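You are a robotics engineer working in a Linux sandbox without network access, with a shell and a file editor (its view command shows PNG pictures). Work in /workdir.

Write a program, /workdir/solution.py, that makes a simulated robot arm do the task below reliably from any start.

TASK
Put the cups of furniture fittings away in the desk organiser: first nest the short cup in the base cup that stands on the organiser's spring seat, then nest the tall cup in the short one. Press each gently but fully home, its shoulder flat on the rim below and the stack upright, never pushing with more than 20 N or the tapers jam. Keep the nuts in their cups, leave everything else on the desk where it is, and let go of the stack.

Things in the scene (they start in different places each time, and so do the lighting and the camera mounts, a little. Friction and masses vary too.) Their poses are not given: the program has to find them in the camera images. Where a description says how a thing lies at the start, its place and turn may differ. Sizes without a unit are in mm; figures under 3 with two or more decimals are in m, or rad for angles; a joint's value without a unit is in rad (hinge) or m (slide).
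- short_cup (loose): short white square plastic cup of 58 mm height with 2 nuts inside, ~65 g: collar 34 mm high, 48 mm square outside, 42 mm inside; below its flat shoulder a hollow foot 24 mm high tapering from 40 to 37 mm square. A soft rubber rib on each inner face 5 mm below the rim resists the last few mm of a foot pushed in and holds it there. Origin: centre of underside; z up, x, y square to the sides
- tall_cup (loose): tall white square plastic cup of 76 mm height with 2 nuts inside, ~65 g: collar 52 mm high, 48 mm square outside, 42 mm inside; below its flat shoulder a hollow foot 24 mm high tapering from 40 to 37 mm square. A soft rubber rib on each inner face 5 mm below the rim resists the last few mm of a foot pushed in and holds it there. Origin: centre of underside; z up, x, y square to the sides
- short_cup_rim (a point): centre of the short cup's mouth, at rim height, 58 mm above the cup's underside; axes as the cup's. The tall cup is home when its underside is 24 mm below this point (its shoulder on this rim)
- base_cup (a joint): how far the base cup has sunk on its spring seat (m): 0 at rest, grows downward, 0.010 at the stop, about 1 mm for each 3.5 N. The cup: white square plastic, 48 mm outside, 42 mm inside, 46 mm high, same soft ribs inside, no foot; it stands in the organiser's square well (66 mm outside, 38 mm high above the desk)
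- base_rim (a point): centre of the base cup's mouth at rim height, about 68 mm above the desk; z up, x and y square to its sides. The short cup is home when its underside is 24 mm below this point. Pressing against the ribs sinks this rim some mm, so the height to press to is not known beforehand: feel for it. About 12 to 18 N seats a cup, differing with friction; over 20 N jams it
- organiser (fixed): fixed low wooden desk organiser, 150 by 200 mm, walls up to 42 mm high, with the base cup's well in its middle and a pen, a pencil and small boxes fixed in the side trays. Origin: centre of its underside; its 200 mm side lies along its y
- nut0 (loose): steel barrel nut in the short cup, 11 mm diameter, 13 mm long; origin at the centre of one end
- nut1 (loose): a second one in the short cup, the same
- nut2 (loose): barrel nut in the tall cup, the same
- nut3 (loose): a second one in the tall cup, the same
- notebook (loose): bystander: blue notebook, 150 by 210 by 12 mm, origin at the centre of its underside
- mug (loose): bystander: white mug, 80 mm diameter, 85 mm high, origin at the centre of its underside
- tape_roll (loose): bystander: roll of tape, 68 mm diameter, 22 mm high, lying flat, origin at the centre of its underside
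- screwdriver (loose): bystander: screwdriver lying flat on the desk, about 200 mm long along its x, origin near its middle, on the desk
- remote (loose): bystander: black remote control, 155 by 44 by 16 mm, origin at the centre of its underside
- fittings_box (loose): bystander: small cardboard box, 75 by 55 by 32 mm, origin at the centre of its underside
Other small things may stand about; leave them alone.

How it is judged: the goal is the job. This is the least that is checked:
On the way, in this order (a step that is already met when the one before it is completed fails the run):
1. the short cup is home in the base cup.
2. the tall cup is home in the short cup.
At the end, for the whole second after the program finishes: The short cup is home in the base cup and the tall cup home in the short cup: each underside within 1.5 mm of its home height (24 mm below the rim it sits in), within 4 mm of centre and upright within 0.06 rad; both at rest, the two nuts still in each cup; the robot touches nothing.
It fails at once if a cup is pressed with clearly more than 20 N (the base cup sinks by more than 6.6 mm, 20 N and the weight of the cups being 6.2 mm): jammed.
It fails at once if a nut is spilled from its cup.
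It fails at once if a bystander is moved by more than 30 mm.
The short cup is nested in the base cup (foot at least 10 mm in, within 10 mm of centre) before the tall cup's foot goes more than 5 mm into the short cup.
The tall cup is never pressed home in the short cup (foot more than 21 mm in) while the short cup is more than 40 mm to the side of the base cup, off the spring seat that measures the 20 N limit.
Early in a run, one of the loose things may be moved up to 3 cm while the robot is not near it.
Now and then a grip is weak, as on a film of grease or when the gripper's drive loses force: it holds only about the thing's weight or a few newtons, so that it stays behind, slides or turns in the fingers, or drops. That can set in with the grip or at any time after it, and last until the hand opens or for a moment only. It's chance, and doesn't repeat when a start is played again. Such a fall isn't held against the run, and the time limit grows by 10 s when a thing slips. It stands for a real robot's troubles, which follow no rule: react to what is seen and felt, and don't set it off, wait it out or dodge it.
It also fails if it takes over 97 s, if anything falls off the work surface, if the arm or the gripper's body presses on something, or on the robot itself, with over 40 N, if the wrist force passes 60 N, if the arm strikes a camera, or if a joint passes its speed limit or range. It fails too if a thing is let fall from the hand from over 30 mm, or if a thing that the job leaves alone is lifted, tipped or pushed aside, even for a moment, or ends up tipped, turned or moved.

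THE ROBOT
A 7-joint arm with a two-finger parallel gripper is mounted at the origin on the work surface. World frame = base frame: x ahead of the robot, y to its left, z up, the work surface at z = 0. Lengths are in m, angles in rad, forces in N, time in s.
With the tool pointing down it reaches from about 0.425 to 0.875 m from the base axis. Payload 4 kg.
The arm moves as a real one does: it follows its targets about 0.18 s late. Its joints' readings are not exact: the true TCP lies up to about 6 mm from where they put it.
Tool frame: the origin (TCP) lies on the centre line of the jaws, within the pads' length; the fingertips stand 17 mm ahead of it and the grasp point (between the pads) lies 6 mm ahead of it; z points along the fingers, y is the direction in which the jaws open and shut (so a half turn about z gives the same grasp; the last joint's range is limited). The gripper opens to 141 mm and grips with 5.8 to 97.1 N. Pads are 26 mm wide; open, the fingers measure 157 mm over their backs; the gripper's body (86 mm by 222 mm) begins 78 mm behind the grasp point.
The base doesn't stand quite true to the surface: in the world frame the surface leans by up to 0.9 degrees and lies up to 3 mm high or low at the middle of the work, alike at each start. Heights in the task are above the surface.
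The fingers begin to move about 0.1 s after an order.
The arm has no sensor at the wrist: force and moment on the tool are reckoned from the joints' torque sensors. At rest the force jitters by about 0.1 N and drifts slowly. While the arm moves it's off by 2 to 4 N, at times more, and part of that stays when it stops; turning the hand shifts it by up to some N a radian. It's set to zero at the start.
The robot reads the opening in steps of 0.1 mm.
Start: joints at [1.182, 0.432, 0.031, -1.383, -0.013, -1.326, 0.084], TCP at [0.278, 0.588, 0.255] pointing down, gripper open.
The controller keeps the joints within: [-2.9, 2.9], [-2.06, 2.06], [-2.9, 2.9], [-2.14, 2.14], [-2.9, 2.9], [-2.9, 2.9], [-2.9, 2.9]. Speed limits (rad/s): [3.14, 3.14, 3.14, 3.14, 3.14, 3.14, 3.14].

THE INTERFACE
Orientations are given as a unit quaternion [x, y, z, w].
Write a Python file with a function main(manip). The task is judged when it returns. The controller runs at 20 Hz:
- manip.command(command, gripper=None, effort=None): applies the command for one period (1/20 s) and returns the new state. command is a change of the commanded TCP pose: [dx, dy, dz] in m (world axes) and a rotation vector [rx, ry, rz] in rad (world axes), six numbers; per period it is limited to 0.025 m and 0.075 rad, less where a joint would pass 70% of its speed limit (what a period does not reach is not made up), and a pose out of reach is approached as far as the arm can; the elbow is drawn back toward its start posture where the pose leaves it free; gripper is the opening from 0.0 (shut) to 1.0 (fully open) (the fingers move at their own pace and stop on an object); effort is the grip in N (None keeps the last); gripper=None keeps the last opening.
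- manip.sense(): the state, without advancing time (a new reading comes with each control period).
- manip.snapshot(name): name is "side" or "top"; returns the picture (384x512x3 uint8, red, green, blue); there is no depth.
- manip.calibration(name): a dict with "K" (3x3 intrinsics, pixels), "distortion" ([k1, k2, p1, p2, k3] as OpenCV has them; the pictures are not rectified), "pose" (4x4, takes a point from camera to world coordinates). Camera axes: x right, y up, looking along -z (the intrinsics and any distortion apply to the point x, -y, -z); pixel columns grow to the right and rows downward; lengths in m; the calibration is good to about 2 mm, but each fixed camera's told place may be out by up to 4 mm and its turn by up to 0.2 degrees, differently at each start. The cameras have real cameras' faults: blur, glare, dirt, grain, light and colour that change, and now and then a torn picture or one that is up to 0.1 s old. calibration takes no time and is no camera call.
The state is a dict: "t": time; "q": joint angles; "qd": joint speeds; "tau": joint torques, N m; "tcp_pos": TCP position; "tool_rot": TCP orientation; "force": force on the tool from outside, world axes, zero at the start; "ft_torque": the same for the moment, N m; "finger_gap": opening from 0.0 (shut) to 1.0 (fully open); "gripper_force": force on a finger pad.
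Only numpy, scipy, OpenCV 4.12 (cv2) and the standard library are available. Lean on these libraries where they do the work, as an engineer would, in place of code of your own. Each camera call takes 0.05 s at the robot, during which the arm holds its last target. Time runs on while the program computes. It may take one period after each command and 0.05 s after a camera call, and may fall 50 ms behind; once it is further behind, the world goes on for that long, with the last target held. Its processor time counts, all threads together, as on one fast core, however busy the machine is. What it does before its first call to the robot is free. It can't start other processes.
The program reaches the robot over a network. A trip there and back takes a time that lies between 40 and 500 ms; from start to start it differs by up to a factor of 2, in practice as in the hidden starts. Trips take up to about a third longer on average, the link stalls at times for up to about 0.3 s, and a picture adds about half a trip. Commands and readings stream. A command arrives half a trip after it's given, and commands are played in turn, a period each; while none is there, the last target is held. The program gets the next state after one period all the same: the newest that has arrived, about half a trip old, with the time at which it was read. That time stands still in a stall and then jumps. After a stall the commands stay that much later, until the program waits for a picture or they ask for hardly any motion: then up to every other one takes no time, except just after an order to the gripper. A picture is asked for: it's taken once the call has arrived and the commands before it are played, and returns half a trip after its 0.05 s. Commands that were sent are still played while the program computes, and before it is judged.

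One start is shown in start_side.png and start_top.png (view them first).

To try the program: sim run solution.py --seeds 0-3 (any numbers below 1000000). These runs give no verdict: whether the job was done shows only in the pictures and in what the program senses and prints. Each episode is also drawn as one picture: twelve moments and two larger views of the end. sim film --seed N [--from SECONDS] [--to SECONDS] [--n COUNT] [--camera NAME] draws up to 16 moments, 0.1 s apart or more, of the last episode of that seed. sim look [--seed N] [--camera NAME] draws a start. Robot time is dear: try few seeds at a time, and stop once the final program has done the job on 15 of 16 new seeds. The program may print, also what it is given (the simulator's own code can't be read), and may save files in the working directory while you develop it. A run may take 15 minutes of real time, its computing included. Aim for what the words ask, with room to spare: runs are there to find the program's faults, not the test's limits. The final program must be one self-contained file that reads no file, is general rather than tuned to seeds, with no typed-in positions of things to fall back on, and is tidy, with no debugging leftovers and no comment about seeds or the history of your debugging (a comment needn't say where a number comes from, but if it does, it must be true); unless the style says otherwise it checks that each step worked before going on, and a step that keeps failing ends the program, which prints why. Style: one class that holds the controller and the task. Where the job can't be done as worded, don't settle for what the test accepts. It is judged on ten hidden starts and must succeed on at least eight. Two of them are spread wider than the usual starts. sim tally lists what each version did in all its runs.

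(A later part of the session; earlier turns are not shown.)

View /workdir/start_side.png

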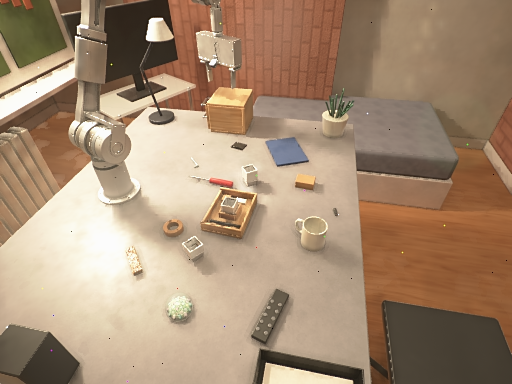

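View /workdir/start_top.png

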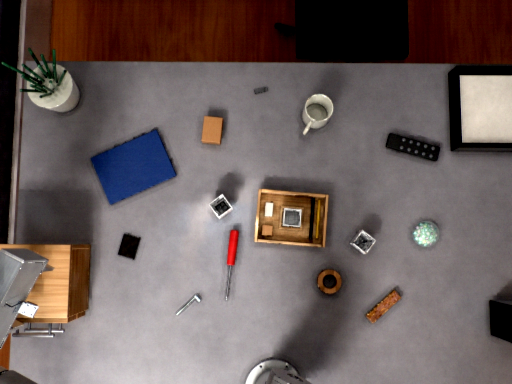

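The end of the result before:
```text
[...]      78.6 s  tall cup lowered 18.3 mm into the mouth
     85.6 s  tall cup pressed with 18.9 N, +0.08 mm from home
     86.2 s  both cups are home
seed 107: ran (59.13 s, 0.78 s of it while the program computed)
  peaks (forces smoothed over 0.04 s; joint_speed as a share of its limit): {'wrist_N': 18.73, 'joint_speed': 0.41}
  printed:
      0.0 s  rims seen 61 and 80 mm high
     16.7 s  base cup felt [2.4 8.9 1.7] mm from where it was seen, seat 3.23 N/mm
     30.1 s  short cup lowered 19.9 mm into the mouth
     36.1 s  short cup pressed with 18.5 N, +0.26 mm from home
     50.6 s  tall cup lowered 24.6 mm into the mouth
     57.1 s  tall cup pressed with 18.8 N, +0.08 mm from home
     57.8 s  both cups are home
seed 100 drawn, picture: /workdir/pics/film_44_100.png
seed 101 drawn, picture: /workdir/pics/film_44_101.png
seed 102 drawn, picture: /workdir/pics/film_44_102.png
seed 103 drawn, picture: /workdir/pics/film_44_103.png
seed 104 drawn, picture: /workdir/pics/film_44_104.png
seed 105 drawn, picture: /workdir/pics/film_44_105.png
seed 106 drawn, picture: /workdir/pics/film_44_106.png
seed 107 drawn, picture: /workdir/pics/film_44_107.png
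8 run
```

```bash
cd /workdir; sim film --seed 106 --from 26.5 --to 41.5 --n 16 --camera side; sim run solution.py --seeds 108-115
```

View /workdir/pics/film_44_106.png

```text
picture: /workdir/pics/part_3_106.png
seed 108: ran (61.03 s, 0.89 s of it while the program computed)
  peaks (forces smoothed over 0.04 s; joint_speed as a share of its limit): {'wrist_N': 18.9, 'joint_speed': 0.44}
  printed:
      0.0 s  rims seen 58 and 81 mm high
     16.4 s  base cup felt [5.7 6.5 3. ] mm from where it was seen, seat 3.25 N/mm
     30.6 s  short cup lowered 17.0 mm into the mouth
     37.6 s  short cup pressed with 19.0 N, +0.08 mm from home
     52.0 s  tall cup lowered 20.7 mm into the mouth
     59.0 s  tall cup pressed with 19.0 N, +0.27 mm from home
     59.6 s  both cups are home
seed 109: ran (67.28 s, 0.75 s of it while the program computed)
  peaks (forces smoothed over 0.04 s; joint_speed as a share of its limit): {'wrist_N': 17.77, 'joint_speed': 0.41}
  printed:
      0.0 s  rims seen 68 and 83 mm high
     18.2 s  base cup felt [9.3 9.9 3.7] mm from where it was seen, seat 3.19 N/mm
     34.2 s  short cup lowered 21.8 mm into the mouth
     39.9 s  short cup pressed with 16.6 N, +0.04 mm from home
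     58.6 s  tall cup lowered 18.4 mm into the mouth
     65.3 s  tall cup pressed with 18.0 N, -0.21 mm from home
     65.9 s  both cups are home
seed 110: ran (65.15 s, 0.74 s of it while the program computed)
  peaks (forces smoothed over 0.04 s; joint_speed as a share of its limit): {'wrist_N': 18.91, 'joint_speed': 0.41}
  printed:
      0.0 s  rims seen 55 and 70 mm high
     16.1 s  base cup felt [13.9  4.4  2.9] mm from where it was seen, seat 3.25 N/mm
     33.6 s  short cup lowered 21.9 mm into the mouth
     40.3 s  short cup pressed with 18.7 N, +0.14 mm from home
     56.1 s  tall cup lowered 18.6 mm into the mouth
     63.1 s  tall cup pressed with 18.9 N, -0.00 mm from home
     63.7 s  both cups are home
seed 111: ran (60.89 s, 0.6 s of it while the program computed)
  peaks (forces smoothed over 0.04 s; joint_speed as a share of its limit): {'wrist_N': 18.96, 'joint_speed': 0.46}
  printed:
      0.0 s  rims seen 61 and 75 mm high
     15.9 s  base cup felt [2.9 9.3 2.1] mm from where it was seen, seat 3.24 N/mm
     29.9 s  short cup lowered 21.9 mm into the mouth
     36.4 s  short cup pressed with 18.9 N, +0.34 mm from home
     51.9 s  tall cup lowered 19.3 mm into the mouth
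     59.0 s  tall cup pressed with 18.9 N, -0.12 mm from home
     59.5 s  both cups are home
seed 112: ran (59.52 s, 0.78 s of it while the program computed)
  peaks (forces smoothed over 0.04 s; joint_speed as a share of its limit): {'wrist_N': 18.69, 'joint_speed': 0.41}
  printed:
      0.0 s  rims seen 52 and 67 mm high
     14.1 s  base cup felt [ 3.8 -1.1  2.1] mm from where it was seen, seat 3.25 N/mm
     27.7 s  short cup lowered 22.1 mm into the mouth
     33.8 s  short cup pressed with 18.5 N, +0.13 mm from home
     50.8 s  tall cup lowered 20.3 mm into the mouth
     57.6 s  tall cup pressed with 19.0 N, +0.02 mm from home
     58.1 s  both cups are home
seed 113: ran (59.09 s, 0.94 s of it while the program computed)
  peaks (forces smoothed over 0.04 s; joint_speed as a share of its limit): {'wrist_N': 18.86, 'joint_speed': 0.42}
  printed:
      0.0 s  rims seen 55 and 75 mm high
     14.2 s  base cup felt [2.4 1.5 3.1] mm from where it was seen, seat 3.27 N/mm
     28.3 s  short cup lowered 17.5 mm into the mouth
     35.5 s  short cup pressed with 18.9 N, +0.08 mm from home
     49.8 s  tall cup lowered 21.7 mm into the mouth
     57.1 s  tall cup pressed with 18.9 N, -0.03 mm from home
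     57.7 s  both cups are home
seed 114: ran (60.32 s, 0.79 s of it while the program computed)
  peaks (forces smoothed over 0.04 s; joint_speed as a share of its limit): {'wrist_N': 18.44, 'joint_speed': 0.41}
  printed:
      0.0 s  rims seen 68 and 82 mm high
     16.1 s  base cup felt [7.7 7.6 2.9] mm from where it was seen, seat 3.22 N/mm
     32.1 s  short cup lowered 22.6 mm into the mouth
     38.8 s  short cup pressed with 18.3 N, +0.14 mm from home
     52.0 s  tall cup lowered 19.2 mm into the mouth
     58.4 s  tall cup pressed with 17.7 N, +0.06 mm from home
     58.9 s  both cups are home
seed 115: ran (59.08 s, 0.83 s of it while the program computed)
  peaks (forces smoothed over 0.04 s; joint_speed as a share of its limit): {'wrist_N': 18.7, 'joint_speed': 0.43}
  printed:
      0.0 s  rims seen 51 and 71 mm high
     15.3 s  base cup felt [2.7 4.  4.4] mm from where it was seen, seat 3.15 N/mm
     28.7 s  short cup lowered 17.7 mm into the mouth
     35.6 s  short cup pressed with 18.7 N, +0.21 mm from home
     49.7 s  tall cup lowered 19.2 mm into the mouth
     57.1 s  tall cup pressed with 18.9 N, +0.06 mm from home
     57.7 s  both cups are home
seed 108 drawn, picture: /workdir/pics/film_52_108.png
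seed 109 drawn, picture: /workdir/pics/film_52_109.png
seed 110 drawn, picture: /workdir/pics/film_52_110.png
seed 111 drawn, picture: /workdir/pics/film_52_111.png
seed 112 drawn, picture: /workdir/pics/film_52_112.png
seed 113 drawn, picture: /workdir/pics/film_52_113.png
seed 114 drawn, picture: /workdir/pics/film_52_114.png
seed 115 drawn, picture: /workdir/pics/film_52_115.png
8 run
```

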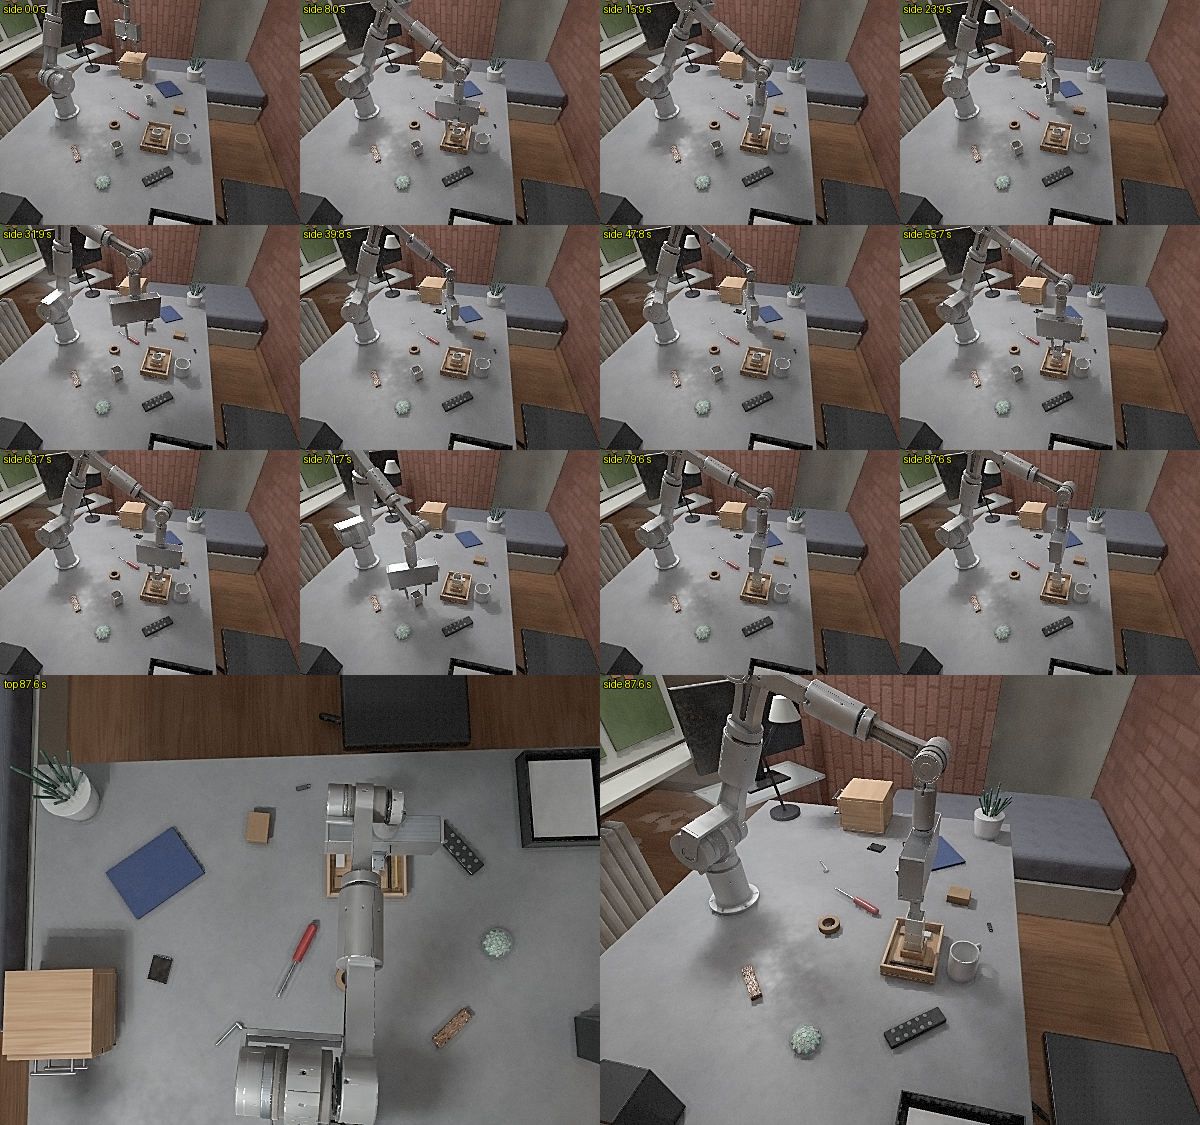

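```bash
cd /workdir; python3 - <<'E'
import cv2,glob,numpy as np
F=sorted(glob.glob('pics/film_44_1*')+glob.glob('pics/film_52_1*')); T=[]
for f in F:
    im=cv2.imread(f); a=cv2.resize(im[0:225,0:300],(600,450),interpolation=cv2.INTER_CUBIC); b=im[675:1125,600:1200]
    t=np.hstack([x[150:400,130:430] for x in (a,b)]); cv2.putText(t,f[-7:-4],(3,15),0,.6,(0,255,255),2); T.append(t)
for n,i0 in (('z.png',0),('z2.png',8)): cv2.imwrite(n,cv2.resize(np.vstack([np.hstack(T[i:i+2]) for i in range(i0,i0+8,2)]),None,fx=1.4,fy=1.4,interpolation=cv2.INTER_CUBIC))
E
sim tally solution.py
```

View /workdir/pics/part_3_106.png

View /workdir/z.png

View /workdir/z2.png

```text
versions 1-4: 14 runs
version 5, dev.py: 4 runs, on seeds 1-4; peak wrist force 19 N, highest fall 1 mm, largest shift of a thing to be left alone 0 mm
version 6, dev.py: 1 runs, on seeds 4; peak wrist force 19 N, highest fall 0 mm, largest shift of a thing to be left alone 0 mm
version 7, dev.py: 4 runs, on seeds 8-11; peak wrist force 18 N, highest fall 2 mm, largest shift of a thing to be left alone 0 mm
version 8, dev.py: 5 runs, on seeds 9,11-14; peak wrist force 19 N, highest fall 0 mm, largest shift of a thing to be left alone 0 mm
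version 9, inj15.py: 1 runs, on seeds 15; peak wrist force 14 N, highest fall 35 mm, largest shift of a thing to be left alone 0 mm
version 10, inj17.py: 1 runs, on seeds 17; peak wrist force 21 N, highest fall 21 mm, largest shift of a thing to be left alone 0 mm
version 11, inj16.py: 1 runs, on seeds 16; peak wrist force 19 N, highest fall 58 mm, largest shift of a thing to be left alone 0 mm
version 12, inj18.py: 1 runs, on seeds 18; peak wrist force 14 N, highest fall 12 mm, largest shift of a thing to be left alone 0 mm
version 13, dev.py: 2 runs, on seeds 28-29; peak wrist force 19 N, highest fall 0 mm, largest shift of a thing to be left alone 0 mm
version 14, inj17.py: 1 runs, on seeds 17; peak wrist force 21 N, highest fall 18 mm, largest shift of a thing to be left alone 0 mm
version 15, inj18.py: 1 runs, on seeds 18; peak wrist force 18 N, highest fall 16 mm, largest shift of a thing to be left alone 0 mm
version 16, solution.py as it stands: 16 runs, on seeds 100-115; peak wrist force 19 N, highest fall 0 mm, largest shift of a thing to be left alone 0 mm
```

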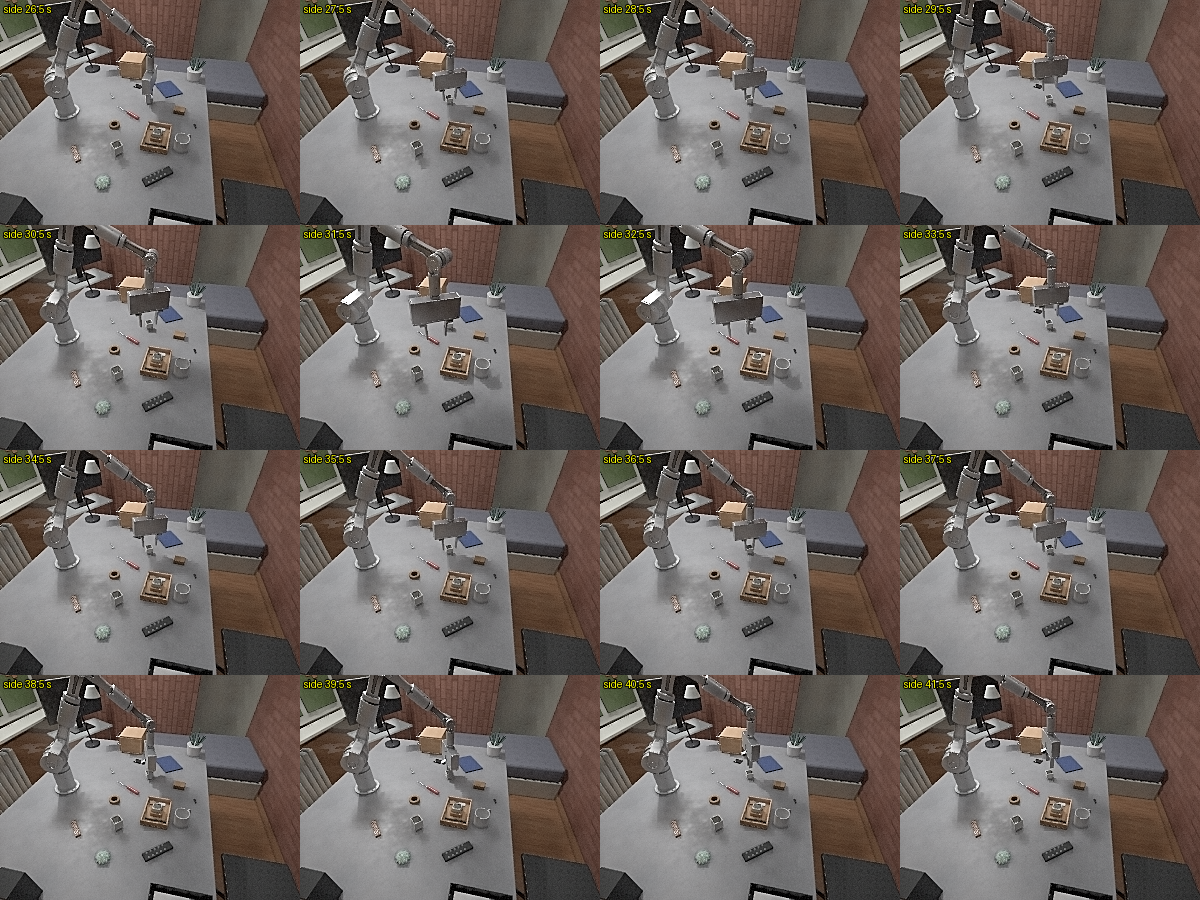

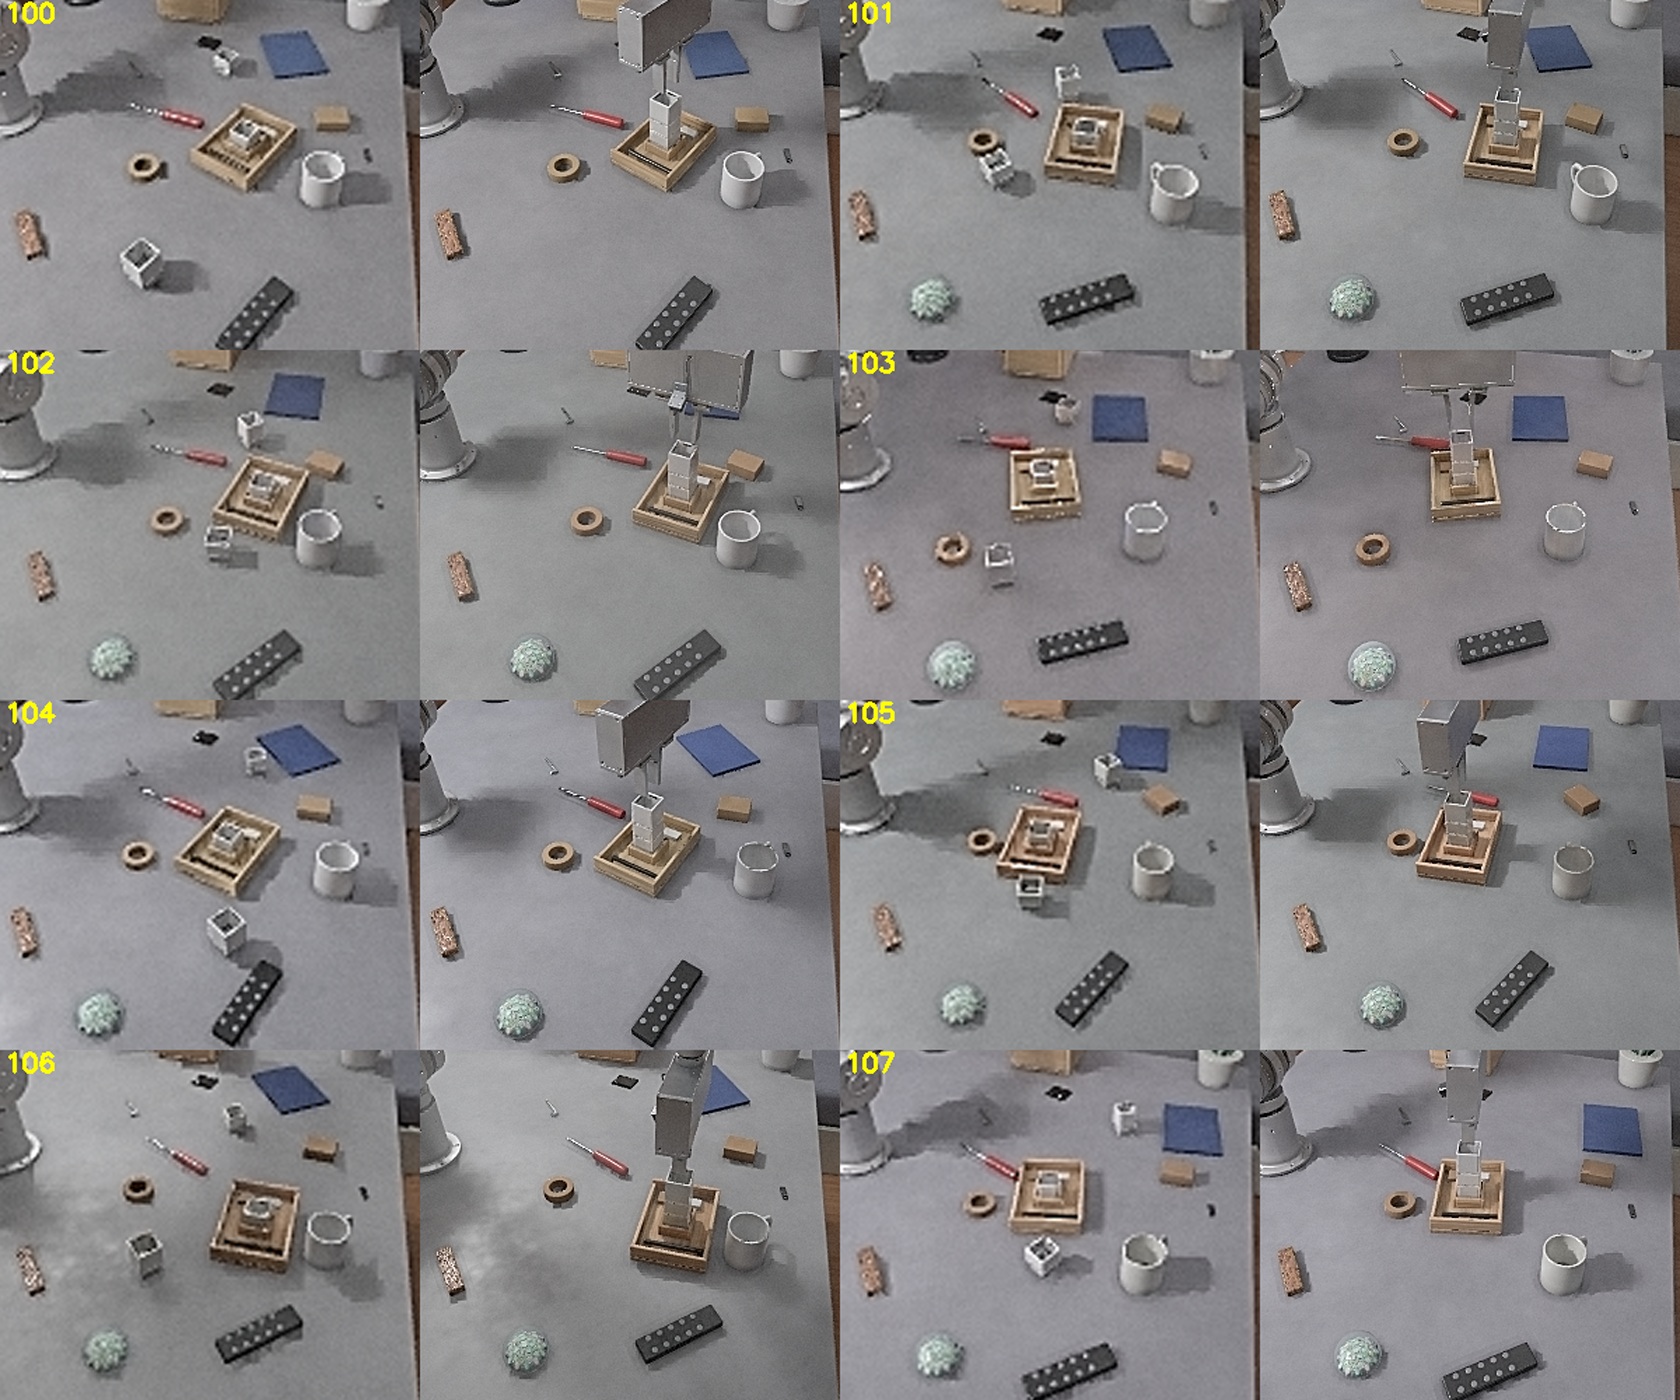

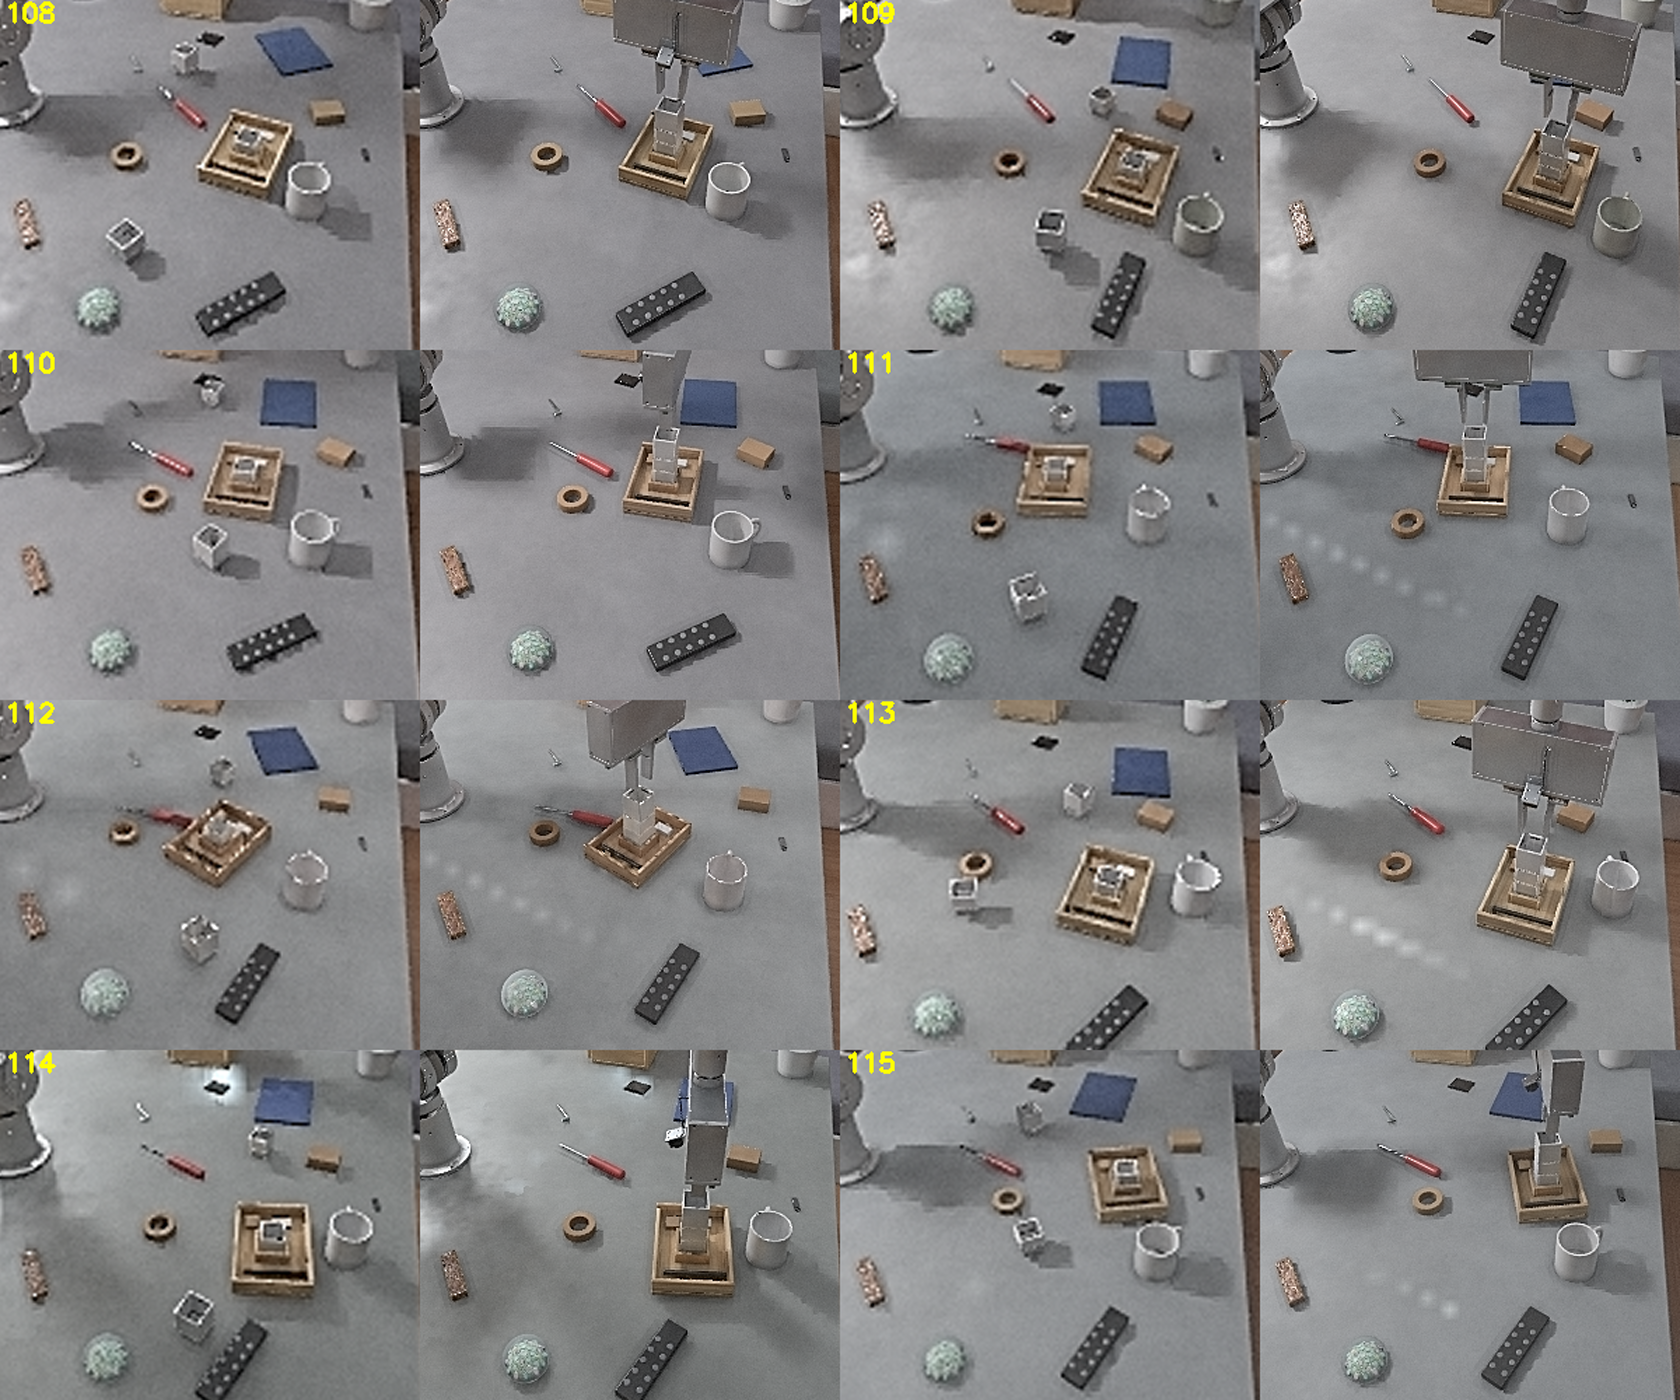

